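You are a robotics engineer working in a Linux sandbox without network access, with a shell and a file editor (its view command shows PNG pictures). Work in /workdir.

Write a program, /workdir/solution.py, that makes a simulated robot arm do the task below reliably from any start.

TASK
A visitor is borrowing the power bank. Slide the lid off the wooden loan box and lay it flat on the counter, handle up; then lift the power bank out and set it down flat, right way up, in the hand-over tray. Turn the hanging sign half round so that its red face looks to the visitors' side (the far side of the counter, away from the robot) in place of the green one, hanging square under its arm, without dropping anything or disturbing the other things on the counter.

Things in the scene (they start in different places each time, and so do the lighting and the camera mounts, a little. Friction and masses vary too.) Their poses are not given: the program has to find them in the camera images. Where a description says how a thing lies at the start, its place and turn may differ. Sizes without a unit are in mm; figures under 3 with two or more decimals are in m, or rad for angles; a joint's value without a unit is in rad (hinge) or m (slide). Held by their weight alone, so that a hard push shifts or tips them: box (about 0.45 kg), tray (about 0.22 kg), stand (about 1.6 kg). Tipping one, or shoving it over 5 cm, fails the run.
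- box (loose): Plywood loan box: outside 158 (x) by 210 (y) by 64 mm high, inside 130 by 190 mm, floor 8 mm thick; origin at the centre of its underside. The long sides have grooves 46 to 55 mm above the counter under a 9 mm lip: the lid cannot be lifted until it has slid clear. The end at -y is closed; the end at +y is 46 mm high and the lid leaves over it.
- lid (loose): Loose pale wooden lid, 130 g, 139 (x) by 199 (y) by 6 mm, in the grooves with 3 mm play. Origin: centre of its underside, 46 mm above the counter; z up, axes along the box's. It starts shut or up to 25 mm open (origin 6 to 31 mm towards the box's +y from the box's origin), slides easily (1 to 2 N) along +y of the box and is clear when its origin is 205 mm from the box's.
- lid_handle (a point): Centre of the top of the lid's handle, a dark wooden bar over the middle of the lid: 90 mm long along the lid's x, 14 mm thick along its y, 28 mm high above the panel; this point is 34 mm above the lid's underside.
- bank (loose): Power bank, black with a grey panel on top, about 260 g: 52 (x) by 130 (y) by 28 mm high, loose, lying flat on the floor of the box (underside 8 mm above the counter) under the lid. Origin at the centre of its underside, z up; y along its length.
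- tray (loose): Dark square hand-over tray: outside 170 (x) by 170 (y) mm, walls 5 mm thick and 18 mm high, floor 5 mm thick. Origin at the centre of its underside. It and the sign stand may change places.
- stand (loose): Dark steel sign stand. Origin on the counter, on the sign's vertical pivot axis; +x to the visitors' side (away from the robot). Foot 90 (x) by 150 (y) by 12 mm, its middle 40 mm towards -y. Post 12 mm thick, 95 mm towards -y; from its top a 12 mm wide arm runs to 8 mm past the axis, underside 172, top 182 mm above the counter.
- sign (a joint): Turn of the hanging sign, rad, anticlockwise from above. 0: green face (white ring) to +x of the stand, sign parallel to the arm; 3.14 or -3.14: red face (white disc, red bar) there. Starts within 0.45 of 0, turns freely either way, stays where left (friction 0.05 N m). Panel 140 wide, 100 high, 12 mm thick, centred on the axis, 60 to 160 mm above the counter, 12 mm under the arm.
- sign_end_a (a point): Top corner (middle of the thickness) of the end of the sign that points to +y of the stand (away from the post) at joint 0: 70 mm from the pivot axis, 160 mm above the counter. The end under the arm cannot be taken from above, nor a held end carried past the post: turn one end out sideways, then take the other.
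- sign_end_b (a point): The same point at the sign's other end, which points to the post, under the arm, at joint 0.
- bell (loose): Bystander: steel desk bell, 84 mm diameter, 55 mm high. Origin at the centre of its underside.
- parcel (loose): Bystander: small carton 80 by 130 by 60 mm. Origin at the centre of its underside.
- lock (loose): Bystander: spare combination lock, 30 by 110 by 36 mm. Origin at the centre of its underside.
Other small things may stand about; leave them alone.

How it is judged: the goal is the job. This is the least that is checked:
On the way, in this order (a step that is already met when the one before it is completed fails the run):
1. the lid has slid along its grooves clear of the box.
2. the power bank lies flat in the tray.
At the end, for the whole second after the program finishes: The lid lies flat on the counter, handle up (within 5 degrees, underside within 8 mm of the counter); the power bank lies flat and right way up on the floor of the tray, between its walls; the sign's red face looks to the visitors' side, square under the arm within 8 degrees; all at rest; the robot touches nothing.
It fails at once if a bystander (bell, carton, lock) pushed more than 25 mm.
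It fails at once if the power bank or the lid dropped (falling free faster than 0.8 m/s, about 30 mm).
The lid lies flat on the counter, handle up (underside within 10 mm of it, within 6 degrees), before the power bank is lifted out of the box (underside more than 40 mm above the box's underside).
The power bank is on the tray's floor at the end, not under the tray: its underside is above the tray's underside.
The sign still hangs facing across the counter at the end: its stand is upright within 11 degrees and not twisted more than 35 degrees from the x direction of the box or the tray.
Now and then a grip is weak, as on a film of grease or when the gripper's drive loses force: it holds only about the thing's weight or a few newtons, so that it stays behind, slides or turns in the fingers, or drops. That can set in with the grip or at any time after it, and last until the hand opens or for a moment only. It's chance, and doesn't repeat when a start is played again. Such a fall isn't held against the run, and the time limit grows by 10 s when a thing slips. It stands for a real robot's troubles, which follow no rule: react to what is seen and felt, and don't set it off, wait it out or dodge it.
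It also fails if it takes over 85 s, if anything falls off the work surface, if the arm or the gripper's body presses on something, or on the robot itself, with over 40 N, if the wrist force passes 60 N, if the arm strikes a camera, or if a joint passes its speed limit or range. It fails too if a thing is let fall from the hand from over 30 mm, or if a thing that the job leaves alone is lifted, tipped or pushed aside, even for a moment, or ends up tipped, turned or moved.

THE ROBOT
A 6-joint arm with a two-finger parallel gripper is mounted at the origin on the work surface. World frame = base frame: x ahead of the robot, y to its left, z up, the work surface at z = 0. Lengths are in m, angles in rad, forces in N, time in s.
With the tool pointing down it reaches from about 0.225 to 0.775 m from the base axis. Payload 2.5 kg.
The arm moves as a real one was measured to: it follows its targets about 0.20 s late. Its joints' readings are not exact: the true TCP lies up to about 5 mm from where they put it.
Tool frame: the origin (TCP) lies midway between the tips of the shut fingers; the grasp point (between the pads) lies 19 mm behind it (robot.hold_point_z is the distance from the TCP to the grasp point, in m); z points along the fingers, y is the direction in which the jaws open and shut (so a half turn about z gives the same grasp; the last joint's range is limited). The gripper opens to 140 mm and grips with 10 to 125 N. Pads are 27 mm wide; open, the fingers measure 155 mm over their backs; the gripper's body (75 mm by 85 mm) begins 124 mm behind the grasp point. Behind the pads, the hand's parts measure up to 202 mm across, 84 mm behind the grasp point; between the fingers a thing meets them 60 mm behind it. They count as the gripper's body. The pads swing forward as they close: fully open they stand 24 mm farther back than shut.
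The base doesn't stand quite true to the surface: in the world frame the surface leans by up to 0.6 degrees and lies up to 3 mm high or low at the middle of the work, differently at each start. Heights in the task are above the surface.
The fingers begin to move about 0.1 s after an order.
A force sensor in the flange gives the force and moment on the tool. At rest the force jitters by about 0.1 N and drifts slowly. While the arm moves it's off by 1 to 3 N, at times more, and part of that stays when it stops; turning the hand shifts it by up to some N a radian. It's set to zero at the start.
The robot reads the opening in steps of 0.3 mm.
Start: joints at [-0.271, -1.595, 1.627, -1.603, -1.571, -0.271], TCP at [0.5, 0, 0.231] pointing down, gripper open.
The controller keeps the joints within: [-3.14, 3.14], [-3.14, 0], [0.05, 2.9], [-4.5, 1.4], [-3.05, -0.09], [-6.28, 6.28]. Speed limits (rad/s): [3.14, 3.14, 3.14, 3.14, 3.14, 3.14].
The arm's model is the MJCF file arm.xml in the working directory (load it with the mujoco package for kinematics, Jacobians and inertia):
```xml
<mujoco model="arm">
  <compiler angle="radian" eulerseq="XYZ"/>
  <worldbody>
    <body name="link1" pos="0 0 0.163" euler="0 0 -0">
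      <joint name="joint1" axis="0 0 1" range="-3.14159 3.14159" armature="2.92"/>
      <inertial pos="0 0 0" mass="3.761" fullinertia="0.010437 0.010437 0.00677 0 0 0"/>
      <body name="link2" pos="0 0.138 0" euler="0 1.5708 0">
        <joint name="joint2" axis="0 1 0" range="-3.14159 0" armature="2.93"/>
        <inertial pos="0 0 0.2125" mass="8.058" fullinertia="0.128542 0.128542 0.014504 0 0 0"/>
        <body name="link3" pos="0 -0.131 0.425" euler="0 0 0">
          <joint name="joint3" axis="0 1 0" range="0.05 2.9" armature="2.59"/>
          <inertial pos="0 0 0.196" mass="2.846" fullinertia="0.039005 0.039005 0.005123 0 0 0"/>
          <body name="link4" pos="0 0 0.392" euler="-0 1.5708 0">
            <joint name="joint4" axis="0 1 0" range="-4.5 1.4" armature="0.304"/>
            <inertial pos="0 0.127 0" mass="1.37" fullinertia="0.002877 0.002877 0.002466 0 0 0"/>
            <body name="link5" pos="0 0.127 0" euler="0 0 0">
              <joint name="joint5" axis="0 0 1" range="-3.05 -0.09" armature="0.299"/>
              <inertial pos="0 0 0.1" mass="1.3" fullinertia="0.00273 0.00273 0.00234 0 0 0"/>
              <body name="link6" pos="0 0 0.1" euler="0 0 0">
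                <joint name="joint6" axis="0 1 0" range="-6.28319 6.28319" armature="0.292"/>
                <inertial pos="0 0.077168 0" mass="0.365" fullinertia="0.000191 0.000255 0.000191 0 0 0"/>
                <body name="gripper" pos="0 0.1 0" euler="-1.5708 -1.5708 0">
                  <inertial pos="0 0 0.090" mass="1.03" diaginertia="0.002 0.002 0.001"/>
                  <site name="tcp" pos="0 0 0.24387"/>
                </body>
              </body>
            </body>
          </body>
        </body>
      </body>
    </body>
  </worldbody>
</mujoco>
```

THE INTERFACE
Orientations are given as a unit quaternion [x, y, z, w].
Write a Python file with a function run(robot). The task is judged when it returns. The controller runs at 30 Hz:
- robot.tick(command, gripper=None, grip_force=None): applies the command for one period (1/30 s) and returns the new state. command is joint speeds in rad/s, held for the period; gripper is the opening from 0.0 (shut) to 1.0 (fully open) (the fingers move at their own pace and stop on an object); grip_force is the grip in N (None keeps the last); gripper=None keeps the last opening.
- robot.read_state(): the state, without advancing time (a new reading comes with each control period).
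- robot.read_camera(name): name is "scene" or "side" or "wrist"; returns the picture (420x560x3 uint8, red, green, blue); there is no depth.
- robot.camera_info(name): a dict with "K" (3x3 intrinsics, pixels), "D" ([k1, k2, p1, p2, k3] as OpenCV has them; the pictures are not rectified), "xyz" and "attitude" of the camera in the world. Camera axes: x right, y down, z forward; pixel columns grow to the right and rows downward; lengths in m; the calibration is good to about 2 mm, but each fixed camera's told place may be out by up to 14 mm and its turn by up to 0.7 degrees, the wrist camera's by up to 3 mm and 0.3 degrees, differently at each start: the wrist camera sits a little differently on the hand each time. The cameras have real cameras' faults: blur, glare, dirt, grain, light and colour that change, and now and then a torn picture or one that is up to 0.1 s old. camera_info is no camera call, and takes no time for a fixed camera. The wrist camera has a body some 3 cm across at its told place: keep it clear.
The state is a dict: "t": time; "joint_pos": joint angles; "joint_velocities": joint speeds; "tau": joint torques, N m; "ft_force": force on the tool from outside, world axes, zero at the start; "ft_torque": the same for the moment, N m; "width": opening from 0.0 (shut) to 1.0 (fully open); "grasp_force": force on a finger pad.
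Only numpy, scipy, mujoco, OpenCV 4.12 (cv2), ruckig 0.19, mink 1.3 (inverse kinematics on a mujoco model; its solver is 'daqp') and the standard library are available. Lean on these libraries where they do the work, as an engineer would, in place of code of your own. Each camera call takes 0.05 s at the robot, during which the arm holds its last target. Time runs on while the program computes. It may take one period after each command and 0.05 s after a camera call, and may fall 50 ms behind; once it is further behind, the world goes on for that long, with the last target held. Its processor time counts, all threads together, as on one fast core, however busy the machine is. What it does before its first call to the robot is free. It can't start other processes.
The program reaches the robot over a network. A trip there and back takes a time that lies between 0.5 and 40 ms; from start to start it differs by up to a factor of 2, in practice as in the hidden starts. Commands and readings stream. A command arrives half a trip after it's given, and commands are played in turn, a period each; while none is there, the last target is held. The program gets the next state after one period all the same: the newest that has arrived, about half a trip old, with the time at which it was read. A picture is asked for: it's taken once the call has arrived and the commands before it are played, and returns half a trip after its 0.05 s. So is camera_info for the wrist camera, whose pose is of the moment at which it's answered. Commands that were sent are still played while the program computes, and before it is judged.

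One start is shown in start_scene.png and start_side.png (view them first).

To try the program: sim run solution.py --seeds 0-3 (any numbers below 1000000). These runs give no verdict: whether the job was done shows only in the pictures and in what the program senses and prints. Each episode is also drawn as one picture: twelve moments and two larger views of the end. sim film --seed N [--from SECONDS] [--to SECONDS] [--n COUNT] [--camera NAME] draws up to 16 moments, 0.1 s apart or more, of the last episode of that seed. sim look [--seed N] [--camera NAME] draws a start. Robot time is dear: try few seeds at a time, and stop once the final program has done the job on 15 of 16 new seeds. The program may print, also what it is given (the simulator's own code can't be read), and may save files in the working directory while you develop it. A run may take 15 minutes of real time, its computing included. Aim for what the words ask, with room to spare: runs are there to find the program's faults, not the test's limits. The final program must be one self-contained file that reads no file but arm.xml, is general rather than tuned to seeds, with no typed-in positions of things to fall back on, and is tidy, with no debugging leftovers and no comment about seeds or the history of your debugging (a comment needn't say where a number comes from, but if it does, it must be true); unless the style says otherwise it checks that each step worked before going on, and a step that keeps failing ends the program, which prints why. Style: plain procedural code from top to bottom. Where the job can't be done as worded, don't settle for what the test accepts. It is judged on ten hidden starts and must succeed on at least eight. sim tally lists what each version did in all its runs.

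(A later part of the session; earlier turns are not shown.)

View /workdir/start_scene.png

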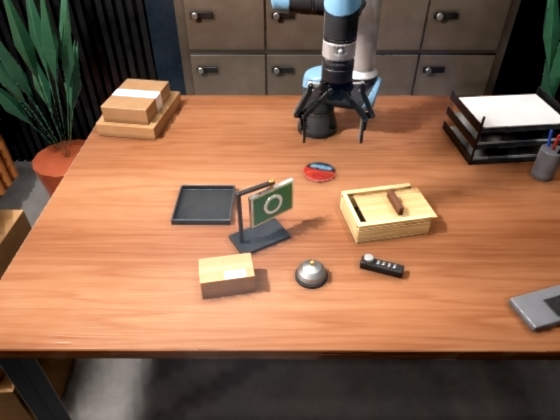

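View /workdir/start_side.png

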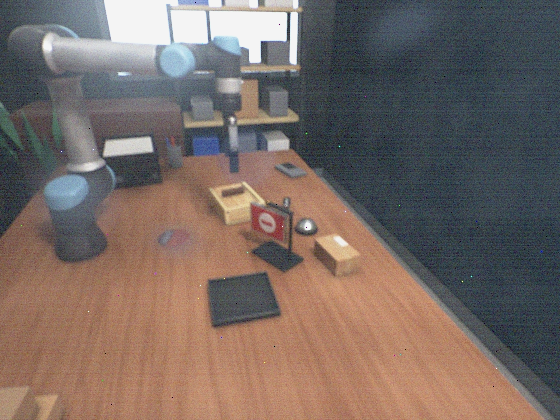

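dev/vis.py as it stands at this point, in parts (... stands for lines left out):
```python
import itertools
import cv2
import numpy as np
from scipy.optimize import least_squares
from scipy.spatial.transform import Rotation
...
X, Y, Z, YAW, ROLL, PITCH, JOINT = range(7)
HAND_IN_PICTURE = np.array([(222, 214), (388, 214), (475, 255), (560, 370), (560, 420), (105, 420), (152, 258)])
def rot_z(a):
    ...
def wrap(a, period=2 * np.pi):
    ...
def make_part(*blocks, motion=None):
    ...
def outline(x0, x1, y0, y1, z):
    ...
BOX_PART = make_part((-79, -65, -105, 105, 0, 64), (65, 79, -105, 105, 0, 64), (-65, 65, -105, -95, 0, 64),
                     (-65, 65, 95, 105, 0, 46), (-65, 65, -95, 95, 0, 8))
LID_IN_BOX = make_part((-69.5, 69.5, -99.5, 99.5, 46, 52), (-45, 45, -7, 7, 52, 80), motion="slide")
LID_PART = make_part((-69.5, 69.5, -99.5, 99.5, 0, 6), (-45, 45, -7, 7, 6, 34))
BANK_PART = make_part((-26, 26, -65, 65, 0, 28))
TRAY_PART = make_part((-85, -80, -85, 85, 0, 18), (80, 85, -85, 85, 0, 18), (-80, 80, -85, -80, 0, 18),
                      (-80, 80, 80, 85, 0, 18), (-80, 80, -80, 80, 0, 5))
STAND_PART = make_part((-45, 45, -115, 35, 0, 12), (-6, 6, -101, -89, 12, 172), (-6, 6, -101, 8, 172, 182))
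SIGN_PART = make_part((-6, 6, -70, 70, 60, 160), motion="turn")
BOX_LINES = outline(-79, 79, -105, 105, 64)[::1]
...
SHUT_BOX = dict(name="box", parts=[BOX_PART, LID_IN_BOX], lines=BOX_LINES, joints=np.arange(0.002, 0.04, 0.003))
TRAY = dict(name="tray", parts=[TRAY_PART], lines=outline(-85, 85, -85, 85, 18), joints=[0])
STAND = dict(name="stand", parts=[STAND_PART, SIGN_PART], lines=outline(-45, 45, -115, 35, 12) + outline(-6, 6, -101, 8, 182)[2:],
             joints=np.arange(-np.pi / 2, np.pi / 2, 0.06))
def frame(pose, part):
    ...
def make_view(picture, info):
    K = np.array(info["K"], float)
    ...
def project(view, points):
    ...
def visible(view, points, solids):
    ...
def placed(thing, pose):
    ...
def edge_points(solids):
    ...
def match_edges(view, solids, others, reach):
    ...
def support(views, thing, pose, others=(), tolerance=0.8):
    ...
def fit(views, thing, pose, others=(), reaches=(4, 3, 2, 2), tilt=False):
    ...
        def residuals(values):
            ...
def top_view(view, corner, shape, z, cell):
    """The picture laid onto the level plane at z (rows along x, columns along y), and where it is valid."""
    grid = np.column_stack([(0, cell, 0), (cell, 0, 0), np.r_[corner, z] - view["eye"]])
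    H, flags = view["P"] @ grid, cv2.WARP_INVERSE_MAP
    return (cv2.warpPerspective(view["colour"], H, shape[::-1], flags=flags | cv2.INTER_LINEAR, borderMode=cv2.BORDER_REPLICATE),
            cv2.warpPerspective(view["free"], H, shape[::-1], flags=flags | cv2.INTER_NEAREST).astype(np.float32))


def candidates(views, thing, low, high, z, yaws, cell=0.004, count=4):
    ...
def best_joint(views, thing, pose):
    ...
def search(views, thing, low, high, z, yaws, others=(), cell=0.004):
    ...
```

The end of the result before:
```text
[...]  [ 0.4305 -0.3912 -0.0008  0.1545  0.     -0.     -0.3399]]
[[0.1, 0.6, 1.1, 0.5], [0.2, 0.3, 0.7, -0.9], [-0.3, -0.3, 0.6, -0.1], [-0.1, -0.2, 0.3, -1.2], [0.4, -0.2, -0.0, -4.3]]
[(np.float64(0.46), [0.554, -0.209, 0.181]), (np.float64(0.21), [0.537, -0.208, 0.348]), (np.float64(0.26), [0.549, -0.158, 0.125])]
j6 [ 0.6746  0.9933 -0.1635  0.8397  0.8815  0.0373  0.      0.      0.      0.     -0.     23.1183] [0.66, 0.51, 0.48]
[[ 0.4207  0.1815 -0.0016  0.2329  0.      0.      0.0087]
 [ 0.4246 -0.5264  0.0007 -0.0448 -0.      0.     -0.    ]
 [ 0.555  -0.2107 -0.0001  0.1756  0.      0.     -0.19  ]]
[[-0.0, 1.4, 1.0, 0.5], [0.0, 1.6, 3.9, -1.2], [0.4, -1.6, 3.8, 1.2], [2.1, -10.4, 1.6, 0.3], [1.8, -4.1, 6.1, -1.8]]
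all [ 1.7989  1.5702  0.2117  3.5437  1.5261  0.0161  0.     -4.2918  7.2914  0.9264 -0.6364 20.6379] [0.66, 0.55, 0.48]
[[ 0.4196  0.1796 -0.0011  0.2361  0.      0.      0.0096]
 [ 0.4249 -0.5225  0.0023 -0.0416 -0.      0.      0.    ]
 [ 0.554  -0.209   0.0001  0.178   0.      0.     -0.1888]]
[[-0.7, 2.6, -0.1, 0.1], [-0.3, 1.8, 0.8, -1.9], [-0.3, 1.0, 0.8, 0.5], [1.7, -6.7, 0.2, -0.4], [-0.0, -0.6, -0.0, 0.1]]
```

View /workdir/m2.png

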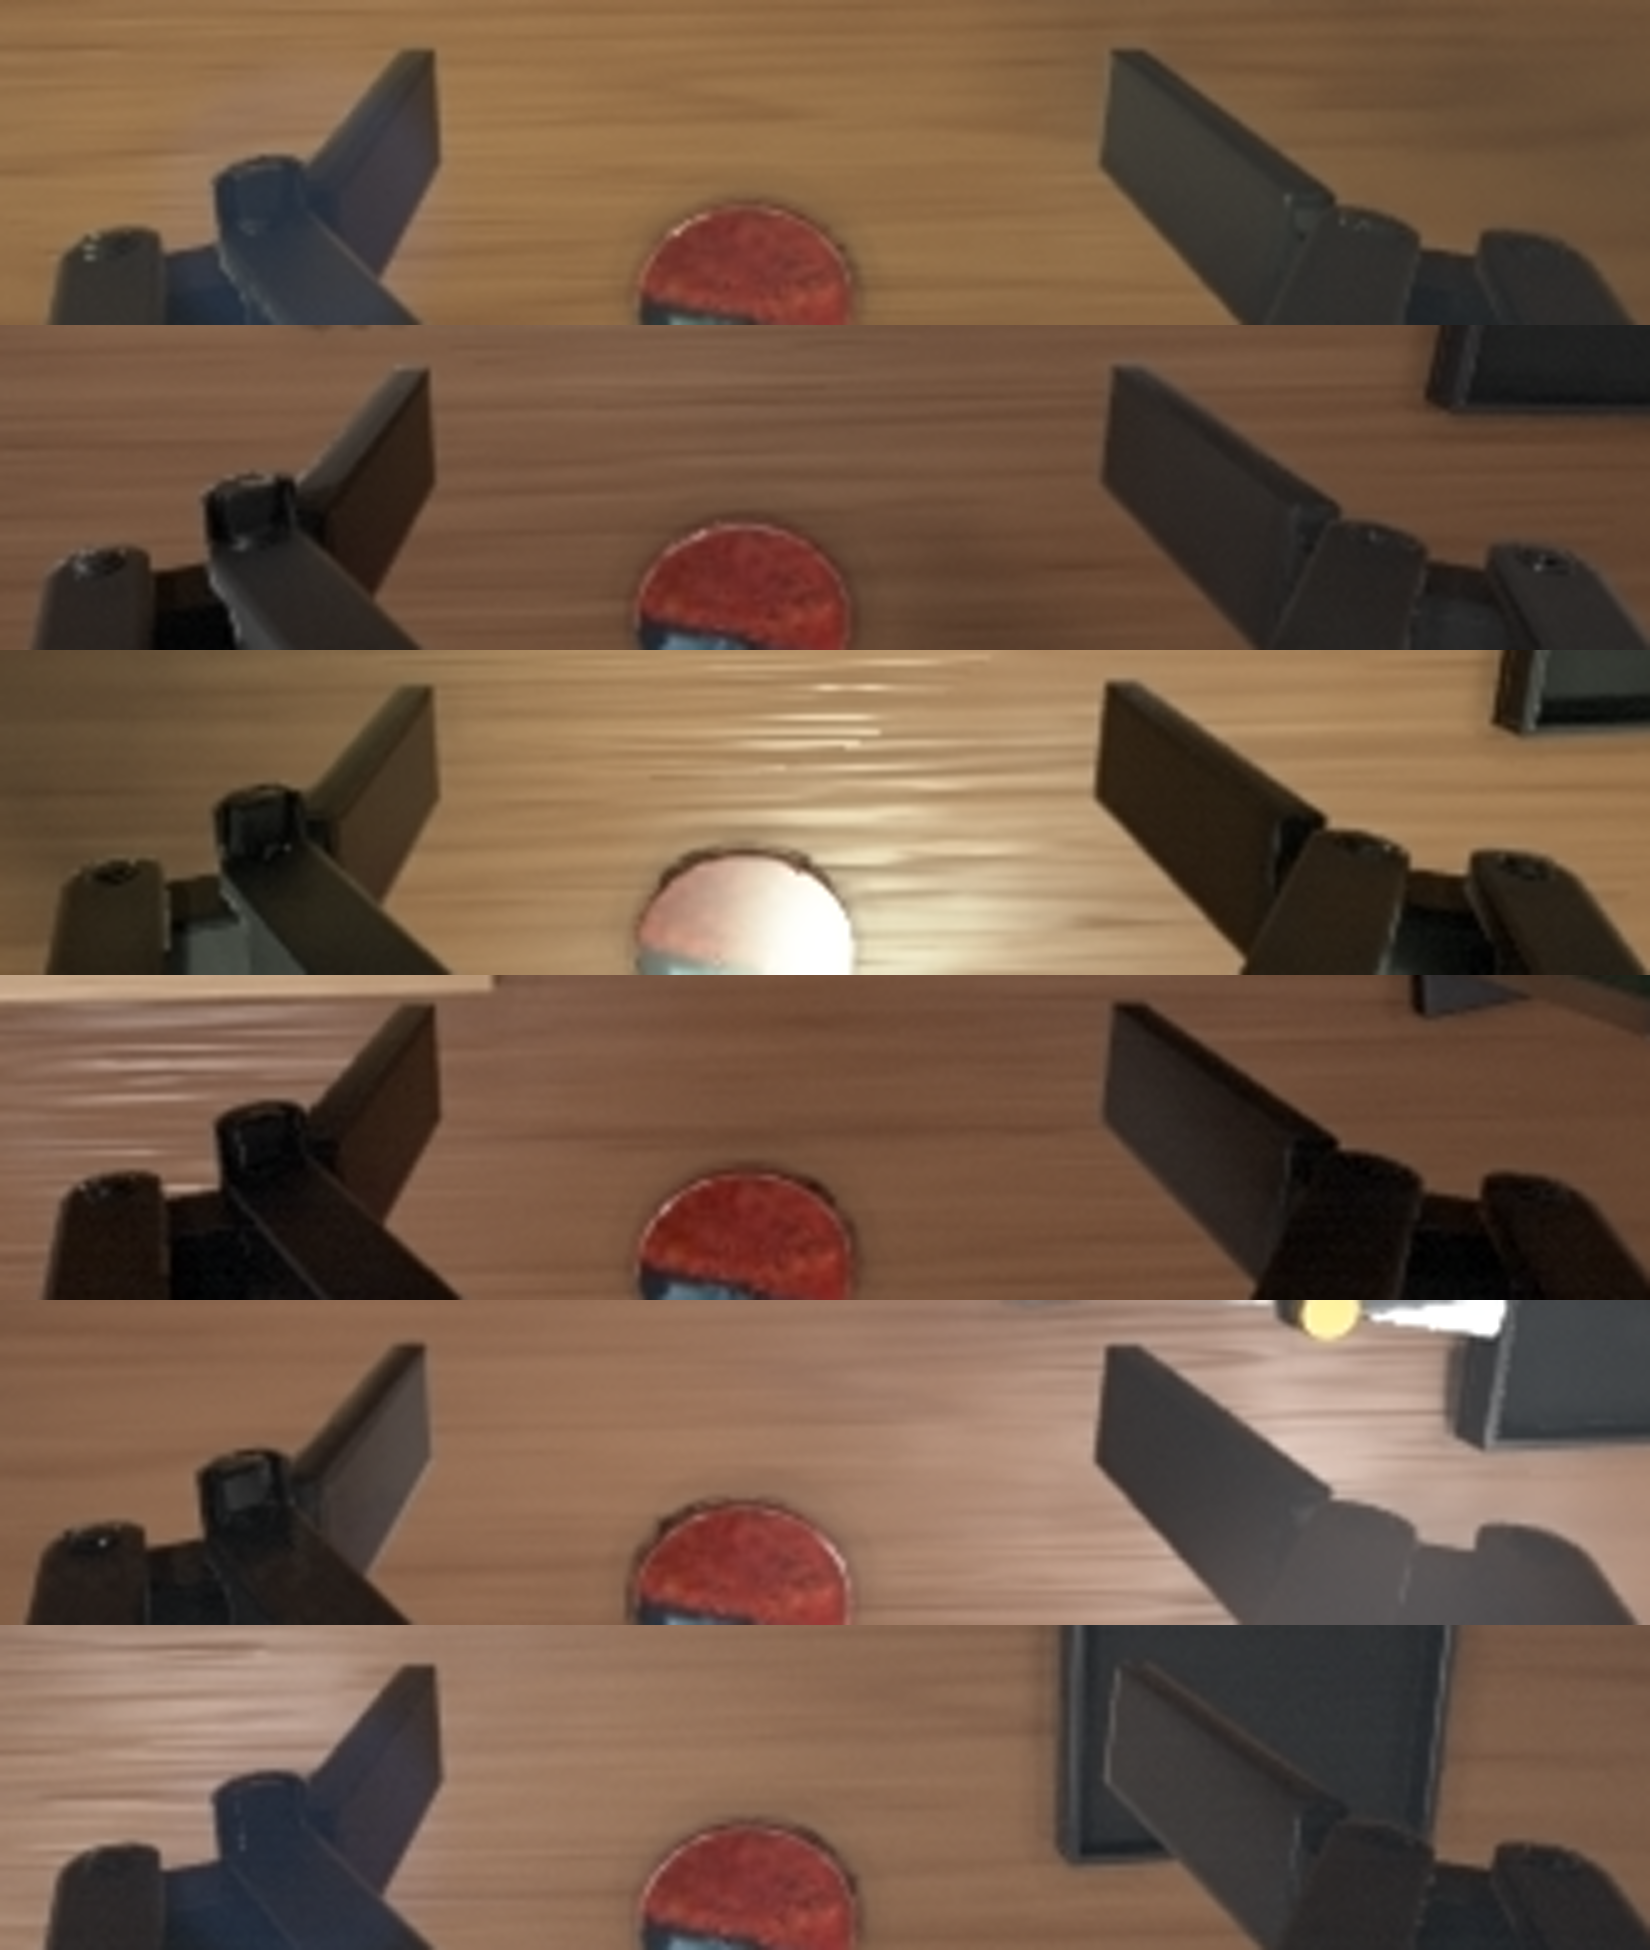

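```bash
cd /workdir; cat > solution.py <<'E'
"""Lend the power bank: open the loan box, put the bank in the tray, turn the sign to red.

Things are found by fitting edge models to wrist-camera pictures. The hand always points down:
a hand pose is (x, y, z, yaw). A thing's pose is (x, y, z, yaw, roll, pitch, joint).
"""
import itertools
from types import SimpleNamespace

import cv2
import mink
import mujoco
import numpy as np
from scipy.ndimage import convolve1d
from scipy.optimize import least_squares
from scipy.signal.windows import hann
from scipy.spatial.transform import Rotation

cv2.setNumThreads(1)

X, Y, Z, YAW, ROLL, PITCH, JOINT = range(7)
RATE = 30
JOINT_SPEED = 2.6
FULL_OPENING = 0.140
FINGER_THICKNESS = 0.0075
REACH = (0.25, 0.775)
ABOVE_STAND = 0.225
LID_CLEAR = 0.228
TRIES = 4
# Where self-calibration starts: joints 2 to 6 (true minus read), as measured on this arm.
JOINT_OFFSETS = np.array([-0.002, 0.005, 0.002, -0.001, 0.020])
HAND_IN_PICTURE = np.array([(222, 214), (388, 214), (475, 255), (560, 370), (560, 420), (105, 420), (152, 258)])


def rot_z(angle):
    c, s = np.cos(angle), np.sin(angle)
    return np.array([[c, -s, 0], [s, c, 0], [0, 0, 1]])


def wrap(angle, period=2 * np.pi):
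    return (angle + period / 2) % period - period / 2


def to_world(pose, local):
    return pose[:3] + np.asarray(local) @ rot_z(pose[YAW]).T


def to_local(pose, world):
    return (np.asarray(world) - pose[:3]) @ rot_z(pose[YAW])


# ---------------------------------------------------------------- models of the things

def make_part(*blocks, motion=None):
    """A rigid part made of blocks (x0, x1, y0, y1, z0, z1) in mm, with points along its edges."""
    blocks = np.array(blocks, float).reshape(-1, 3, 2) / 1000
    low, high = blocks[:, :, 0], blocks[:, :, 1]
    points, tangents = [], []
    for block, axis in itertools.product(blocks, range(3)):
        a, b = (axis + 1) % 3, (axis + 2) % 3
        count = max(1, round(np.ptp(block[axis]) / 0.008))
        probes = np.zeros((4, 3))
        probes[:, [a, b]] = list(itertools.product((-2e-4, 2e-4), repeat=2))
        for u, v in itertools.product(block[a], block[b]):
            line = np.zeros((count, 3))
            line[:, axis] = block[axis, 0] + np.ptp(block[axis]) * (np.arange(count) + 0.5) / count
            line[:, a], line[:, b] = u, v
            around = line[:, None, None] + probes[None, :, None]
            solid_quadrants = ((around > low) & (around < high)).all(3).any(2).sum(1)
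            points.append(line[solid_quadrants % 2 == 1])
            tangents.append(np.tile(np.eye(3)[axis], (len(points[-1]), 1)))
    return SimpleNamespace(low=low, high=high, points=np.vstack(points), tangents=np.vstack(tangents), motion=motion)


def make_thing(parts, lines=(), joints=()):
    """`lines` are level edges (x0, x1, y0, y1, z) in mm to search by; `joints` are joint values to try."""
    return SimpleNamespace(parts=parts, lines=lines, joints=joints)


def outline(x0, x1, y0, y1, z):
    return [(x0, x0, y0, y1, z), (x1, x1, y0, y1, z), (x0, x1, y0, y0, z), (x0, x1, y1, y1, z)]


OPEN_BOX = make_thing([make_part((-79, -65, -105, 105, 0, 64), (65, 79, -105, 105, 0, 64), (-65, 65, -105, -95, 0, 64),
                                 (-65, 65, 95, 105, 0, 46), (-65, 65, -95, 95, 0, 8))],
                      outline(-79, 79, -105, 105, 64)[:3] + outline(-65, 65, -95, 105, 64)[:3])
SHUT_BOX = make_thing(OPEN_BOX.parts + [make_part((-69.5, 69.5, -99.5, 99.5, 46, 52), (-45, 45, -7, 7, 52, 80),
                                                  motion="slide")],
                      OPEN_BOX.lines, np.arange(0.002, 0.04, 0.003))
LID = make_thing([make_part((-69.5, 69.5, -99.5, 99.5, 0, 6), (-45, 45, -7, 7, 6, 34))],
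                 outline(-69.5, 69.5, -99.5, 99.5, 6) + outline(-45, 45, -7, 7, 34))
BANK = make_thing([make_part((-26, 26, -65, 65, 0, 28))], outline(-26, 26, -65, 65, 28))
TRAY = make_thing([make_part((-85, -80, -85, 85, 0, 18), (80, 85, -85, 85, 0, 18), (-80, 80, -85, -80, 0, 18),
                             (-80, 80, 80, 85, 0, 18), (-80, 80, -80, 80, 0, 5))], outline(-85, 85, -85, 85, 18))
STAND = make_thing([make_part((-45, 45, -115, 35, 0, 12), (-6, 6, -101, -89, 12, 172), (-6, 6, -101, 8, 172, 182)),
                    make_part((-6, 6, -70, 70, 60, 160), motion="turn")],
                   outline(-45, 45, -115, 35, 12) + outline(-6, 6, -101, 8, 182)[:2],
                   np.arange(-np.pi / 2, np.pi / 2, 0.06))


def placed(thing, pose):
    """The thing's parts as solids: (part, rotation, origin) in the world."""
    turn = rot_z(pose[YAW])
    if pose[ROLL] or pose[PITCH]:
        turn = turn @ Rotation.from_rotvec([pose[ROLL], pose[PITCH], 0]).as_matrix()
    return [(part, turn @ rot_z(pose[JOINT]) if part.motion == "turn" else turn,
             pose[:3] + turn[:, 1] * pose[JOINT] * (part.motion == "slide")) for part in thing.parts]


def edge_points(solids):
    return np.vstack([part.points @ turn.T + origin for part, turn, origin in solids])


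# ---------------------------------------------------------------- the arm

def connect(robot):
    model = mujoco.MjModel.from_xml_path("arm.xml")
    rig = SimpleNamespace(robot=robot, config=mink.Configuration(model), limits=[mink.ConfigurationLimit(model)],
                          task=mink.FrameTask("tcp", "site", position_cost=1.0, orientation_cost=0.3),
                          offsets=np.r_[0, JOINT_OFFSETS], plane=np.zeros(3), opening=FULL_OPENING, grip=20.0,
                          state=robot.read_state())
    rig.target = np.array(rig.state["joint_pos"])
    rig.hand = hand_pose(rig, rig.target)
    info = robot.camera_info("wrist")
    rig.K, rig.D = np.array(info["K"], float), np.array(info["D"], float)
    origin, turn = tool_frame(rig, rig.target)
    rig.told_mount = turn.T @ (info["xyz"] - origin), turn.T @ Rotation.from_quat(info["attitude"]).as_matrix()
    rig.mount = rig.told_mount
    return rig


def tool_frame(rig, joints):
    rig.config.update(joints)
    return rig.config.data.site_xpos[0].copy(), rig.config.data.site_xmat[0].reshape(3, 3).copy()


def hand_pose(rig, readings):
    origin, turn = tool_frame(rig, readings + rig.offsets)
    return np.r_[origin, np.arctan2(turn[1, 0], turn[0, 0])]


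def surface(rig, place):
    return rig.plane @ (1, place[X] - 0.5, place[Y])


def step(rig, hand):
    """One control period towards a hand pose."""
    pointing_down = mink.SO3.from_matrix(rot_z(hand[YAW]) @ np.diag([1.0, -1, -1]))
    rig.task.set_target(mink.SE3.from_rotation_and_translation(pointing_down, np.array(hand[:3])))
    rig.config.update(rig.target + rig.offsets)
    for _ in range(2):
        rig.config.integrate_inplace(mink.solve_ik(rig.config, [rig.task], 1, "daqp", 1e-5, limits=rig.limits), 1)
    speed = (rig.config.q - rig.offsets - rig.target) * RATE
    speed /= max(1, np.abs(speed).max() / JOINT_SPEED)
    rig.target, rig.hand = rig.target + speed / RATE, np.array(hand, float)
    rig.state = rig.robot.tick(speed, gripper=rig.opening / FULL_OPENING, grip_force=rig.grip)


def wait(rig, seconds):
    for _ in range(round(seconds * RATE)):
        step(rig, rig.hand)


def settle(rig, tolerance=0.002):
    for _ in range(RATE):
        step(rig, rig.hand)
        if np.abs(rig.state["joint_pos"] - rig.target).max() < tolerance:
            break


def follow(rig, path, force=30.0, holding=None, tolerance=0.004):
    """Play hand poses, one a period, and let the arm catch up.

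    Stops and returns "contact" if the force changes by over `force`, or "slip" if the jaws
    no longer hold something `holding` wide. Returns None on arrival.
    """
    force_before = np.array(rig.state["ft_force"])
    for count, hand in enumerate(itertools.chain(path, [path[-1]] * RATE)):
        step(rig, hand)
        if np.linalg.norm(rig.state["ft_force"] - force_before) > force:
            here = hand_pose(rig, rig.state["joint_pos"])
            rig.hand = np.r_[here[:3], hand[YAW] + wrap(here[YAW] - hand[YAW])]
            wait(rig, 0.3)
            return "contact"
        if holding and jaw_gap(rig) < holding - 0.007:
            settle(rig)
            return "slip"
        if count >= len(path) and np.abs(rig.state["joint_pos"] - rig.target).max() < tolerance:
            break
    return None


def move(rig, *waypoints, speed=0.4, blend=0.4, **guards):
    """Straight lines through the waypoints, with the start, the corners and the stop rounded off."""
    points = np.array([rig.hand, *waypoints], float)
    legs = np.diff(points, axis=0)
    times = np.r_[0, np.cumsum(np.hypot(np.linalg.norm(legs[:, :3], axis=1) / speed, legs[:, YAW] / 1.7) + 1e-6)]
    clock = np.arange(-blend / 2, times[-1] + blend / 2 + 1 / RATE, 1 / RATE)
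    path = np.column_stack([np.interp(clock, times, column) for column in points.T])
    window = hann(2 * round(blend * RATE / 2) + 1)
    return follow(rig, convolve1d(path, window / window.sum(), axis=0, mode="nearest"), **guards)


def at_height(hand, z):
    return np.array([hand[X], hand[Y], z, hand[YAW]])


def stand_gap(stand, hands, half_sizes):
    """For each hand pose, the level distance from rectangles round the hand to the sign, its arm and its post."""
    points = edge_points(placed(STAND, stand))
    points = points[points[:, Z] > stand[Z] + 0.15][::2, :2]
    hands = np.atleast_2d(hands)
    local = ((points @ (1, 1j))[None] - (hands[:, :2] @ (1, 1j))[:, None]) * np.exp(-1j * hands[:, YAW])[:, None]
    return np.min([np.hypot(np.maximum(abs(local.real) - x, 0), np.maximum(abs(local.imag) - y, 0)).min(1)
                   for x, y in half_sizes], axis=0)


def travel(rig, goal, stand):
    """Take the empty hand to a pose, over the top of the sign stand if that is in the way."""
    line = np.linspace(rig.hand, goal, 20)
    in_the_way = (stand_gap(stand, line, [(0.06, 0.11)]) < 0.02) & (line[:, Z] < ABOVE_STAND)
    top = max(ABOVE_STAND + 0.01, min(rig.hand[Z], goal[Z]))
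    detour = [at_height(rig.hand, max(top, rig.hand[Z])), at_height(goal, max(top, goal[Z]))]
    if move(rig, *(detour if in_the_way.any() else []), goal):
        raise RuntimeError("the hand met something on its way")


def jaw_gap(rig):
    return rig.state["width"] * FULL_OPENING


def set_jaws(rig, opening):
    """Move the jaws and wait until they stand still."""
    rig.opening = opening
    wait(rig, 0.17)
    for _ in range(RATE):
        before = jaw_gap(rig)
        step(rig, rig.hand)
        if abs(jaw_gap(rig) - before) < 0.0005:
            break


def grasp(rig, width, grip):
    """Shut the jaws; true if they hold something of this width."""
    rig.grip = grip
    set_jaws(rig, 0.0)
    wait(rig, 0.2)
    return abs(jaw_gap(rig) - width) < 0.005 and rig.state["grasp_force"] > grip / 2


def set_down(rig, z, width):
    """Lower what is held until it is felt to rest, which should be at hand height z."""
    trouble = move(rig, at_height(rig.hand, z + 0.008), speed=0.09, force=9.0, holding=width)
    if trouble != "slip":
        trouble = move(rig, at_height(rig.hand, z - 0.007), speed=0.016, blend=0.2, force=6.0, holding=width)
    return trouble


# ---------------------------------------------------------------- seeing

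def aim(rig, view):
    origin, turn = tool_frame(rig, view.joints + rig.offsets)
    view.eye = origin + turn @ rig.mount[0]
    view.P = rig.K @ (turn @ rig.mount[1]).T


def take_view(rig):
    """A wrist picture with the arm at rest, brought to a standard brightness."""
    settle(rig, 0.0006)
    picture = rig.robot.read_camera("wrist")
    if rig.D.any():
        picture = cv2.undistort(picture, rig.K, rig.D)
    colour = cv2.GaussianBlur(picture.astype(np.float32), (0, 0), 0.7)
    colour *= 100 / max(1, np.median(colour[:200:4, ::4]))
    free = np.zeros(picture.shape[:2], np.uint8)
    free[3:-3, 3:-3] = 1
    cv2.fillPoly(free, [HAND_IN_PICTURE], 0)
    view = SimpleNamespace(colour=colour, free=free, joints=np.array(rig.state["joint_pos"]))
    aim(rig, view)
    return view


def look_at(rig, place, stand, z, yaw=0.0, back=0.0):
    """A view with the camera over a place, or `back` short of it, and the fingertips at height z."""
    hand = np.r_[place[:2] - rot_z(yaw)[:2, 0] * (rig.mount[0][X] + back), z, yaw]
    hand[:2] *= np.clip(np.hypot(*hand[:2]), REACH[0], REACH[1] - 0.04) / np.hypot(*hand[:2])
    if stand_gap(stand, hand, [(0.06, 0.11)])[0] < 0.02:
        hand[Z] = max(z, ABOVE_STAND)
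    travel(rig, hand, stand)
    return take_view(rig)


def project(view, points):
    rays = (points - view.eye) @ view.P.T
    return rays[..., :2] / np.maximum(rays[..., 2:], 1e-3)


def visible(view, points, solids):
    height, width = view.free.shape
    u, v = np.rint(project(view, points)).astype(int).T
    seen = view.free[v.clip(0, height - 1), u.clip(0, width - 1)] > 0
    for part, turn, origin in solids:
        start = ((points - origin) @ turn)[:, None]
        ray = (view.eye - origin) @ turn - start + 1e-12
        a, b = (part.low + 2e-4 - start) / ray, (part.high - 2e-4 - start) / ray
        seen &= ~(np.maximum(np.minimum(a, b).max(2), 0) < np.maximum(a, b).min(2)).any(1)
    return seen


def sample(view, pixels):
    return cv2.remap(view.colour, pixels.astype(np.float32), None, cv2.INTER_LINEAR, borderMode=cv2.BORDER_REPLICATE)


def match_edges(views, solids, others, reach):
    """Pair the visible edge points of the solids with the likeliest picture edges within `reach` pixels."""
    points = edge_points(solids)
    tangents = np.vstack([part.tangents @ turn.T for part, turn, _ in solids])
    steps = np.arange(-reach - 1, reach + 1.01, 0.5)
    matches = []
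    for view in views:
        index = np.flatnonzero(visible(view, points, [*solids, *others]))
        if not len(index):
            continue
        pixels = project(view, points[index])
        along = project(view, points[index] + 0.008 * tangents[index]) - pixels
        length = np.linalg.norm(along, axis=1) + 1e-9
        along /= length[:, None]
        normal = along[:, ::-1] * (-1, 1)
        across = pixels[:, None] + normal[:, None] * steps[:, None]
        profile = sum(sample(view, across + k * along[:, None]) for k in (-1.5, 0, 1.5)) / 3
        slope = np.linalg.norm(profile[:, 2:] - profile[:, :-2], axis=2)
        before, here, after = slope[:, :-2], slope[:, 1:-1], slope[:, 2:]
        offset = steps[2:-2] + 0.25 * np.clip((after - before) / (np.abs(2 * here - before - after) + 1e-6), -1, 1)
        strength = here ** 2 / (here ** 2 + 10.0 ** 2) * ((here > before) & (here >= after))
        best = np.arange(len(index)), (strength * np.sqrt(here) * np.exp(-(offset / reach) ** 2)).argmax(1)
        matches.append(SimpleNamespace(view=view, index=index, pixels=pixels, normal=normal, offset=offset[best],
                                       weight=strength[best] * np.minimum(1, length / 2.5)))
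    return matches


def edge_errors(matches, solids, scale):
    """Distances in pixels from model edges to their picture edges, with the large ones played down."""
    points = edge_points(solids)
    errors = np.concatenate([[]] + [
        np.sqrt(m.weight) * (((project(m.view, points[m.index]) - m.pixels) * m.normal).sum(1) - m.offset)
        for m in matches])
    return np.sign(errors) * scale * np.sqrt(np.log1p((errors / scale) ** 2))


def support(views, solids, others=(), tolerance=0.8):
    """The share of the solids' visible edges that the pictures show."""
    matches = match_edges(views, solids, others, 2)
    found = sum(m.weight @ np.exp(-0.5 * (m.offset / tolerance) ** 2) for m in matches)
    return found / (sum(len(m.index) for m in matches) + 10)


def fit(views, thing, pose, others=(), tilt=False):
    """Refine a pose so that the model's edges lie on the pictures' edges. Returns (support, pose)."""
    free = [X, Y, Z, YAW] + [ROLL, PITCH] * tilt + [JOINT] * (len(thing.parts) > 1)
    sigma = np.array([0.01, 0.01, 0.004 if tilt else 0.0005, 0.1, 0.03, 0.03, 0.1])[free]
    first, pose = np.array(pose, float), np.array(pose, float)

    def residuals(values):
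        pose[free] = values
        return np.r_[(values - first[free]) / sigma, edge_errors(matches, placed(thing, pose), reach / 3)]

    for reach in (5, 3, 2, 2):
        matches = match_edges(views, placed(thing, pose), others, reach)
        pose[free] = least_squares(residuals, pose[free], x_scale=sigma, max_nfev=3, method="dogbox").x
    return support(views, placed(thing, pose), others), pose


def best_joint(views, thing, pose):
    def joint_support(trial):
        fixed, moving = placed(thing, trial)
        return support(views, [moving], [fixed], 1.3)

    return max((np.r_[pose[:JOINT], value] for value in thing.joints), key=joint_support, default=pose)


def top_view(view, corner, shape, z, cell):
    """The picture laid onto the level plane at z (rows along x, columns along y), and where it is valid."""
    warp = view.P @ np.column_stack([(0, cell, 0), (cell, 0, 0), np.r_[corner, z] - view.eye])
    colour = cv2.warpPerspective(view.colour, warp, shape[::-1], flags=cv2.WARP_INVERSE_MAP | cv2.INTER_LINEAR,
                                 borderMode=cv2.BORDER_REPLICATE)
    valid = cv2.warpPerspective(view.free, warp, shape[::-1], flags=cv2.WARP_INVERSE_MAP | cv2.INTER_NEAREST)
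    return colour, valid.astype(np.float32)


def edge_directions(views, corner, shape, z, cell):
    """Edges that the views agree on at height z, as (cos, sin) of twice the angle of their normals."""
    total, weight = 0, 0.5
    for view in views:
        colour, valid = top_view(view, corner, shape, z, cell)
        gx, gy = cv2.Sobel(colour, -1, 0, 1, scale=1 / 8), cv2.Sobel(colour, -1, 1, 0, scale=1 / 8)
        xx, yy, xy = (cv2.transform(g, np.ones((1, 3))) for g in (gx * gx, gy * gy, gx * gy))
        total = total + np.array([xx - yy, 2 * xy]) * valid / (xx + yy + 12.0 ** 2)
        weight = weight + valid
    return total / weight


def candidates(views, thing, low, high, z, yaws, cell, count):
    """The likeliest poses between the corners `low` and `high`, by template matching on level edges."""
    pad = round(0.13 / cell)
    shape = tuple(int(n) + 2 * pad + 1 for n in np.subtract(high, low) / cell)
    layers = {height: edge_directions(views, np.array(low) - pad * cell, shape, z + height / 1000, cell)
              for height in {line[4] for line in thing.lines}}
    found = []
    for yaw in yaws:
        score = 0
        for (height, layer), along_y in itertools.product(layers.items(), (True, False)):
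            template = np.zeros((2 * pad + 1, 2 * pad + 1), np.uint8)
            for x0, x1, y0, y1, line_z in thing.lines:
                if line_z == height and (x0 == x1) == along_y:
                    ends = np.array([(x0, y0), (x1, y1)]) @ rot_z(yaw)[:2, :2].T / 1000 / cell + pad
                    cv2.line(template, *np.rint(16 * ends[:, ::-1]).astype(int), 255, 1, cv2.LINE_AA, 4)
            if template.any():
                agreement = (layer[0] * np.cos(2 * yaw) + layer[1] * np.sin(2 * yaw)) * (1 if along_y else -1)
                score = score + cv2.matchTemplate(np.maximum(agreement, -0.2).astype(np.float32),
                                                  template.astype(np.float32), cv2.TM_CCORR)
        peaks = np.argwhere(score == cv2.dilate(score, np.ones((5, 5))))
        found += [(score[i, j], np.array([low[X] + i * cell, low[Y] + j * cell, z, yaw, 0, 0, 0]))
                  for i, j in peaks[np.argsort(-score[tuple(peaks.T)])[:count]]]
    poses = []
    for _, pose in sorted(found, key=lambda entry: -entry[0]):
        if len(poses) < count and all(np.hypot(*(pose - p)[:2]) > 0.007 or abs(pose - p)[YAW] > 0.2 for p in poses):
            poses.append(pose)
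    return poses


def search(views, thing, low, high, z, yaws, others=(), cell=0.004, count=3, tilt=False):
    """Find a thing between two corners. Returns (support, pose)."""
    return max((fit(views, thing, best_joint(views, thing, pose), others, tilt)
                for pose in candidates(views, thing, low, high, z, yaws, cell, count)), key=lambda found: found[0])


def search_near(views, thing, pose, radius, turn, others=(), tilt=False):
    return search(views, thing, pose[:2] - radius, pose[:2] + radius, pose[Z],
                  pose[YAW] + np.arange(-turn, turn + 0.01, 0.06), others, cell=0.003, tilt=tilt)


def calibrate(rig, views, things, poses):
    """Fit joint offsets, camera mount, counter plane and the things' poses together. Returns the poses."""
    planar = [X, Y, YAW, JOINT]
    first = np.r_[JOINT_OFFSETS, np.zeros(9), np.array(poses)[:, planar].ravel()]
    sigma = np.r_[[0.004] * 4, 0.01, [0.0017] * 3, [0.003] * 3, 0.003, 0.006, 0.006, [0.05, 0.05, 0.3, 0.3] * len(poses)]

    def apply(values):
        rig.offsets, rig.plane = np.r_[0, values[:5]], values[11:14].copy()
        rig.mount = rig.told_mount[0] + values[5:8], rig.told_mount[1] @ Rotation.from_rotvec(values[8:11]).as_matrix()
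        for view in views:
            aim(rig, view)
        return [np.array([x, y, surface(rig, (x, y)), yaw, 0, 0, joint]) for x, y, yaw, joint in values[14:].reshape(-1, 4)]

    def residuals(values):
        return np.concatenate([3 * (values - first) / sigma] + [
            edge_errors(found, placed(thing, pose), reach / 3) for found, thing, pose in zip(matches, things, apply(values))])

    values = first
    for reach in (5, 4, 3, 2, 2):
        solids = [placed(thing, pose) for thing, pose in zip(things, apply(values))]
        matches = [match_edges(views, own, [s for other in solids if other is not own for s in other], reach)
                   for own in solids]
        values = least_squares(residuals, values, x_scale=sigma, max_nfev=3, method="dogbox").x
    poses = apply(values)
    rig.hand = hand_pose(rig, rig.target)
    return poses


def patch_colour(view, points, solids):
    """Median colour of those points that are in sight, or None."""
    points = points[visible(view, points, solids)]
    return np.median(sample(view, project(view, points)[None])[0], axis=0) if len(points) >= 5 else None


# ---------------------------------------------------------------- the job

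def survey(rig):
    """Find the box, the tray and the stand. Returns their poses and the views."""
    things, names = (SHUT_BOX, TRAY, STAND), ("box", "tray", "sign stand")
    views = [take_view(rig)]
    for attempt in range(TRIES):
        for y in (-0.08, -0.32) if attempt % 2 == 0 else (0.0, 0.2):
            move(rig, (0.43 + 0.03 * attempt, y, 0.31, 0))
            views.append(take_view(rig))
        found = [search(views, thing, (0.26, -0.66), (0.78, 0.48), 0, np.arange(-0.78, 0.79, 0.06)) for thing in things]
        missing = [name for name, (score, _) in zip(names, found) if score < 0.3]
        if not missing:
            break
    else:
        raise RuntimeError("could not find the " + " and the ".join(missing))
    box, tray, stand = (pose for _, pose in found)
    rig.opening = 0.06
    views.append(look_at(rig, (box + stand) / 2, stand, 0.26, yaw=np.pi / 2, back=0.06))
    views.append(look_at(rig, box, stand, 0.13, yaw=box[YAW], back=0.02))
    box = search_near(views[-2:], SHUT_BOX, box, 0.015, 0.06)[1]
    box, tray, stand = calibrate(rig, views, things, [box, tray, stand])
    print("survey", [round(s, 2) for s, _ in found], box, tray, stand, rig.offsets * 1e3, (rig.mount[0] - rig.told_mount[0]) * 1e3, rig.plane * 1e3, rig.state["t"])
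    return box, tray, stand, views


def place_for_lid(rig, views, box):
    """The nearest bare, reachable patch of counter beyond the box's open end."""
    cell, half = 0.004, 80
    corner = to_world(box, (0, LID_CLEAR, 0))[:2] - half * cell
    shape = (2 * half + 1, 2 * half + 1)
    clutter = np.full(shape, np.inf, np.float32)
    for view in views:
        colour, valid = top_view(view, corner, shape, box[Z], cell)
        wood = np.median(colour[valid > 0], axis=0) if valid.any() else np.ones(3)
        tint = colour / (colour.sum(2, keepdims=True) + 1) - wood / wood.sum()
        clutter = np.where(valid > 0, np.minimum(clutter, np.linalg.norm(tint, axis=2)), clutter)
    clutter = clutter > 0.06
    footprint = np.array(list(itertools.product(np.arange(-0.085, 0.086, 0.005), np.arange(-0.11, 0.116, 0.005), [0])))

    def cost(shift):
        centre = to_world(box, (shift[0], LID_CLEAR + shift[1], 0))
        cells = np.rint((to_world(np.r_[centre, box[YAW]], footprint)[:, :2] - corner) / cell).astype(int).clip(0, 2 * half)
        return 20 * clutter[tuple(cells.T)].mean() + np.hypot(*shift) + 100 * (np.hypot(*centre[:2]) > REACH[1])

    shift = min(itertools.product(np.arange(-0.14, 0.141, 0.02), np.arange(0, 0.081, 0.02)), key=cost)
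    print("lid place", shift, cost(shift))
    return to_world(box, (shift[0], LID_CLEAR + shift[1], 0))


def carry_lid(rig, box, lid, place, stand):
    """Take the lid by its handle, slide it clear and lower it. Returns what went wrong, or None."""
    fingertips = 0.013
    (_, turn, origin), = placed(LID, lid)
    hold = np.r_[origin + turn @ (0, 0, fingertips), lid[YAW]]
    rig.opening = 0.05
    travel(rig, at_height(hold, hold[Z] + 0.04), stand)
    if move(rig, hold, speed=0.08, force=8.0, tolerance=0.002):
        return "the fingers met something above the lid"
    if not grasp(rig, 0.014, 20.0):
        return "no hold on the lid's handle"
    # The lid rides in the middle of the grooves' play.
    ride = fingertips + 0.0475
    start = to_local(box, hold[:3])
    clear = to_world(box, (start[X], max(start[Y], LID_CLEAR), 0))
    trouble = move(rig, at_height(hold, surface(rig, hold) + ride), np.r_[clear[:2], surface(rig, clear) + ride, hold[YAW]],
                   speed=0.11, force=15.0, holding=0.014)
    if not trouble and np.hypot(*(place - clear)[:2]) > 0.005:
        trouble = move(rig, np.r_[place[:2], rig.hand[Z], box[YAW]], speed=0.15, force=15.0, holding=0.014)
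    if trouble:
        return f"{trouble} while sliding the lid"
    if set_down(rig, surface(rig, place) + fingertips, 0.014) == "slip":
        return "slip while lowering the lid"
    print("lid down", rig.hand[Z] - surface(rig, place) - fingertips, rig.state["t"])
    return None


def remove_lid(rig, box, stand, views):
    """Lay the lid on the counter. Returns the box's pose afterwards and fresh views of it."""
    place = place_for_lid(rig, views, box)
    lid = np.r_[to_world(box, (0, box[JOINT], 0.046)), box[YAW], 0, 0, 0]
    for _ in range(TRIES):
        trouble = carry_lid(rig, box, lid, place, stand)
        if trouble:
            print("Lid:", trouble)
        set_jaws(rig, 0.05)
        let_go = np.r_[rig.hand[:2], surface(rig, rig.hand), box[YAW], 0, 0, 0]
        move(rig, at_height(rig.hand, 0.12))
        views = [look_at(rig, let_go, stand, 0.14, yaw=box[YAW], back=0.03),
                 look_at(rig, box, stand, 0.12, yaw=box[YAW], back=0.01)]
        sb, box = search_near(views, OPEN_BOX, box, 0.03, 0.12)
        heights = (0, 0.023, 0.046) if trouble else (0,)
        score, lid = max((search_near(views, LID, let_go + np.eye(7)[Z] * height, 0.04, 0.24, placed(OPEN_BOX, box), True)
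                          for height in heights), key=lambda found: found[0])
        print("lid", score, lid, sb, box, rig.state["t"])
        if score < 0.25:
            raise RuntimeError("lost sight of the lid")
        if lid[Z] - surface(rig, lid) < 0.007 and np.hypot(lid[ROLL], lid[PITCH]) < 0.07:
            return box, views
    raise RuntimeError("could not lay the lid flat on the counter")


def bank_hold(bank, box):
    """The hand pose and the opening with which to take the bank, keeping the fingers off the box's walls."""
    (_, turn, origin), = placed(BANK, bank)
    hold = np.r_[origin + turn @ (0, 0, 0.014) - (0, 0, 0.010), wrap(bank[YAW] + np.pi / 2, np.pi)]
    if (np.abs(to_local(box, hold[:3])[:2]) > (0.065, 0.095)).any():
        return hold, 0.08
    pads = []
    for side in (-1, 1):
        distances = np.arange(0.026, 0.08, 0.001)
        backs = [to_local(box, to_world(hold, [(x, side * (d + FINGER_THICKNESS), 0) for x in (-0.0135, 0.0135)]))
                 for d in distances]
        room = distances[(np.abs(backs)[:, :, :2] < (0.065, 0.095)).all((1, 2))].max(initial=0.026)
        pads.append(side * min(0.039, (0.026 + room) / 2))
    print("pads", pads)
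    return np.r_[to_world(hold, (0, np.mean(pads), 0)), hold[YAW]], pads[1] - pads[0]


def route_to_tray(start, tray, stand):
    """Level waypoints that take the held bank round the stand to a place in the tray with room all round."""
    outlines = [(0.066, 0.027), (0.04, 0.085)]
    ends = []
    for quarter, along, across in itertools.product(range(-2, 3), (-0.005, 0, 0.005), np.arange(-0.024, 0.025, 0.008)):
        centre = np.r_[tray[:2], start[Z], tray[YAW] + quarter * np.pi / 2]
        if abs(centre[YAW]) < 2.4:
            ends.append(np.r_[to_world(centre, (along, across, 0)), centre[YAW]])
    ends = np.array(ends)
    merit = (np.minimum(stand_gap(stand, ends, outlines), 0.035) - 0.3 * np.hypot(*(ends[:, :2] - tray[:2]).T)
             - 0.0015 * np.abs(ends[:, YAW] - start[YAW]))
    end = ends[merit.argmax()]
    routes = [[end]]
    for gap, turn_share in itertools.product(np.arange(0.10, 0.25, 0.02), (0, 1)):
        yaw = start[YAW] + turn_share * (end[YAW] - start[YAW])
        routes.append([np.array([stand[X] - gap, np.clip(stand[Y] + 0.12, end[Y], start[Y]), start[Z], yaw]),
                       np.array([stand[X] - gap, end[Y], start[Z], end[YAW]]), end])
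    needed = min(0.03, *(stand_gap(stand, [start, end], outlines) - 0.003))

    def passable(route):
        poses = np.vstack([np.linspace(a, b, 25) for a, b in zip([start, *route], route)])
        return stand_gap(stand, poses, outlines).min() > needed and np.hypot(*poses[:, :2].T).min() > REACH[0]

    over_the_top = [at_height(start, ABOVE_STAND + 0.01), at_height(end, ABOVE_STAND + 0.01), end]
    print("route gap", stand_gap(stand, [start, end], outlines), next(filter(passable, routes), over_the_top))
    return next(filter(passable, routes), over_the_top)


def carry_bank(rig, bank, box, tray, stand):
    """Take the bank and set it down in the tray. Returns what went wrong, or None."""
    hold, rig.opening = bank_hold(bank, box)
    travel(rig, at_height(hold, box[Z] + 0.085), stand)
    if move(rig, hold, speed=0.08, force=8.0, tolerance=0.002):
        return "the fingers met something above the bank"
    if not grasp(rig, 0.052, 25.0):
        return "no hold on the bank"
    lifted = at_height(hold, box[Z] + 0.092)
    route = route_to_tray(lifted, tray, stand)
    trouble = (move(rig, lifted, speed=0.12, blend=0.5, force=15.0, holding=0.052, tolerance=0.02)
               or move(rig, *route, speed=0.28, blend=0.6, holding=0.052))
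    if trouble:
        return f"{trouble} while carrying the bank"
    if set_down(rig, surface(rig, rig.hand) + 0.009, 0.052) == "slip":
        return "slip while lowering the bank"
    print("bank down", rig.hand[Z] - surface(rig, rig.hand) - 0.009, rig.state["t"])
    return None


def lies_in_tray(bank, tray):
    corners = to_local(tray, to_world(bank, list(itertools.product((-0.026, 0.026), (-0.065, 0.065), [0]))))
    return np.abs(corners[:, :2]).max() < 0.082 and corners[0, Z] < 0.011 and np.hypot(bank[ROLL], bank[PITCH]) < 0.08


def hand_over_bank(rig, box, tray, stand, views):
    """Move the bank from the box to the tray."""
    others = placed(OPEN_BOX, box) + placed(TRAY, tray) + placed(STAND, stand)
    score, bank = search_near(views[-1:], BANK, box + np.eye(7)[Z] * 0.008, 0.05, np.pi / 2, others)
    for _ in range(TRIES):
        print("bank", score, bank, to_local(box, bank[:3]), rig.state["t"])
        if score < 0.2:
            raise RuntimeError("could not see the power bank")
        trouble = carry_bank(rig, bank, box, tray, stand)
        if trouble:
            print("Bank:", trouble)
        set_jaws(rig, 0.07)
        let_go = np.r_[rig.hand[:2], surface(rig, rig.hand) + 0.005, rig.hand[YAW] + np.pi / 2, 0, 0, 0]
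        move(rig, at_height(rig.hand, max(rig.hand[Z], 0.11)), tolerance=0.05)
        views = [look_at(rig, let_go, stand, 0.13, back=0.02)]
        score, bank = search_near(views, BANK, let_go, 0.14 if trouble else 0.03, np.pi / 2 if trouble else 0.18, others, True)
        print("bank", score, bank, to_local(tray, bank[:3]), rig.state["t"])
        if score >= 0.2 and lies_in_tray(bank, tray):
            return
    raise RuntimeError("could not lay the power bank in the tray")


def see_sign(rig, stand):
    """The stand's pose, with the sign's full turn told by the colour of the face in sight."""
    views = [look_at(rig, stand, stand, ABOVE_STAND, back=0.02)]
    score, stand = fit(views, STAND, best_joint(views, STAND, stand))
    normal = rot_z(stand[YAW] + stand[JOINT])[:, 0]
    normal = normal * (-1 if normal @ (1, 0.5, 0) > 0 else 1)
    views.append(look_at(rig, stand[:3] + 0.11 * normal, stand, ABOVE_STAND + 0.02))
    score, stand = fit(views, STAND, stand)
    solids = placed(STAND, stand)
    _, turn, origin = solids[1]
    side = np.sign((views[1].eye - origin) @ turn[:, 0])
    face = np.array(list(itertools.product([side * 0.006], (-0.058, -0.05, 0.05, 0.058), np.arange(0.075, 0.15, 0.01))))
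    colour = patch_colour(views[1], face @ turn.T + origin, solids)
    print("sign", score, stand, side, colour, rig.state["t"])
    if score < 0.25 or colour is None:
        raise RuntimeError("could not see the sign")
    if (colour[1] > colour[0]) != (side > 0):
        stand[JOINT] = wrap(stand[JOINT] + np.pi)
    return stand


def steer_sign(rig, stand, start, stop):
    """Straddle the sign's end at bearing `start` (from the stand's +y) and steer it round to `stop`.

    The jaws stay a little wider than the panel, so that the hand can't lever the stand about.
    """
    radius, play = 0.052, 0.0025
    stop += np.sign(stop - start) * play / (radius + 0.0135)
    middle = stand[YAW] + np.pi / 2 + (start + stop) / 2
    half_turns = wrap(middle, np.pi) - middle
    arc = [np.r_[to_world(stand, rot_z(bearing) @ (0, radius, 0.137)), stand[YAW] + np.pi / 2 + bearing + half_turns]
           for bearing in np.linspace(start, stop, 20)]
    rig.opening = 0.042
    travel(rig, at_height(arc[0], ABOVE_STAND), stand)
    trouble = (move(rig, at_height(arc[0], stand[Z] + 0.175), speed=0.2, force=8.0, tolerance=0.05)
               or move(rig, arc[0], speed=0.08, force=8.0))
    if not trouble:
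        set_jaws(rig, 0.012 + 2 * play)
        trouble = move(rig, *arc[1:], speed=0.07, force=22.0, tolerance=0.002)
        set_jaws(rig, 0.035)
    if trouble:
        print("Sign: the hand met resistance")
    move(rig, at_height(rig.hand, ABOVE_STAND), tolerance=0.02)


def turn_sign(rig, stand):
    """Turn end a out sideways, then bring end b round to the free side of the stand."""
    stand = see_sign(rig, stand)
    for _ in range(TRIES + 1):
        end_a, end_b = wrap(stand[JOINT]), wrap(stand[JOINT] + np.pi)
        if abs(end_b) > 1.8:
            steer_sign(rig, stand, end_a, np.copysign(np.pi / 2, end_a))
        else:
            steer_sign(rig, stand, end_b, 0.0)
        stand = see_sign(rig, stand)
        if abs(wrap(stand[JOINT] + np.pi)) < np.radians(3.5):
            return
    raise RuntimeError("could not turn the sign square")


def run(robot):
    np.set_printoptions(precision=4, suppress=True, linewidth=200)
    rig = connect(robot)
    try:
        box, tray, stand, views = survey(rig)
        box, views = remove_lid(rig, box, stand, views)
        hand_over_bank(rig, box, tray, stand, views)
        turn_sign(rig, stand)
        print(f"Done at {rig.state['t']:.1f} s.")
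    except RuntimeError as reason:
        print(f"Stopped at {rig.state['t']:.1f} s: {reason}.")
E
cat > dev/wrap.py <<'E'
import pickle,time,traceback,numpy as np
G={}
exec(compile(open('solution.py').read(),'solution.py','exec'),G)
def run(robot):
    V=[];L=[]
    tv,st=G['take_view'],G['step']
    def take_view(rig):
        v=tv(rig);v.t=rig.state['t'];V.append(v);return v
    def step(rig,h):
        st(rig,h);s=rig.state;L.append(np.r_[s['t'],h,s['ft_force'],s['width']*140,s['grasp_force'],s['joint_pos'],s['ft_torque']])
    G['take_view'],G['step']=take_view,step
    tag=int(time.time()*1000)%10**8;print('tag',tag)
    try: G['run'](robot)
    except Exception: print(traceback.format_exc())
    finally:
        for v in V: v.colour=v.colour.astype(np.float16)
        pickle.dump((V,np.array(L)),open(f'data/r{tag}.pkl','wb'))
E
sim run dev/wrap.py --seeds 0
```

```text
seed 0: stopped at 23.47 s: the force at the wrist passed 60 N (23.47 s, 1.18 s of it while the program computed)
  peaks (forces smoothed over 0.04 s; joint_speed as a share of its limit): {'wrist_N': 62.98, 'joint_speed': 0.57}
  printed:
    tag 18163492
    survey [np.float64(0.69), np.float64(0.51), np.float64(0.54)] [ 0.4992  0.1094  0.003  -0.0915  0.      0.      0.0287] [ 0.5762 -0.2032  0.0023 -0.0148  0.      0.      0.    ] [ 0.431  -0.3903  0.0017  0.1604  0.      0.     -0.3479] [ 0.     -2.0917  6.1524  0.7587 -3.5401 22.099 ] [ 1.0657 -0.5887  0.8729] [2.7192 1.558  2.4353] 8.275
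    lid place (np.float64(0.0), np.float64(0.04)) 0.04
    lid down 0.0008978012141186986 16.6917
    lid 0.7202095708169187 [ 0.5245  0.3752  0.0041 -0.0902  0.0008  0.0016  0.    ] 0.6772491221437786 [ 0.4993  0.1093  0.0031 -0.0937  0.      0.      0.    ] 20.8167
    bank 0.44996571608352753 [ 0.4607  0.1457  0.0111 -0.1592  0.      0.      0.    ] [-0.0418  0.0326  0.008 ] 20.8167
    pads [-0.039, np.float64(0.026)]
seed 0 drawn, picture: /workdir/pics/film_6_0.png
1 run
```

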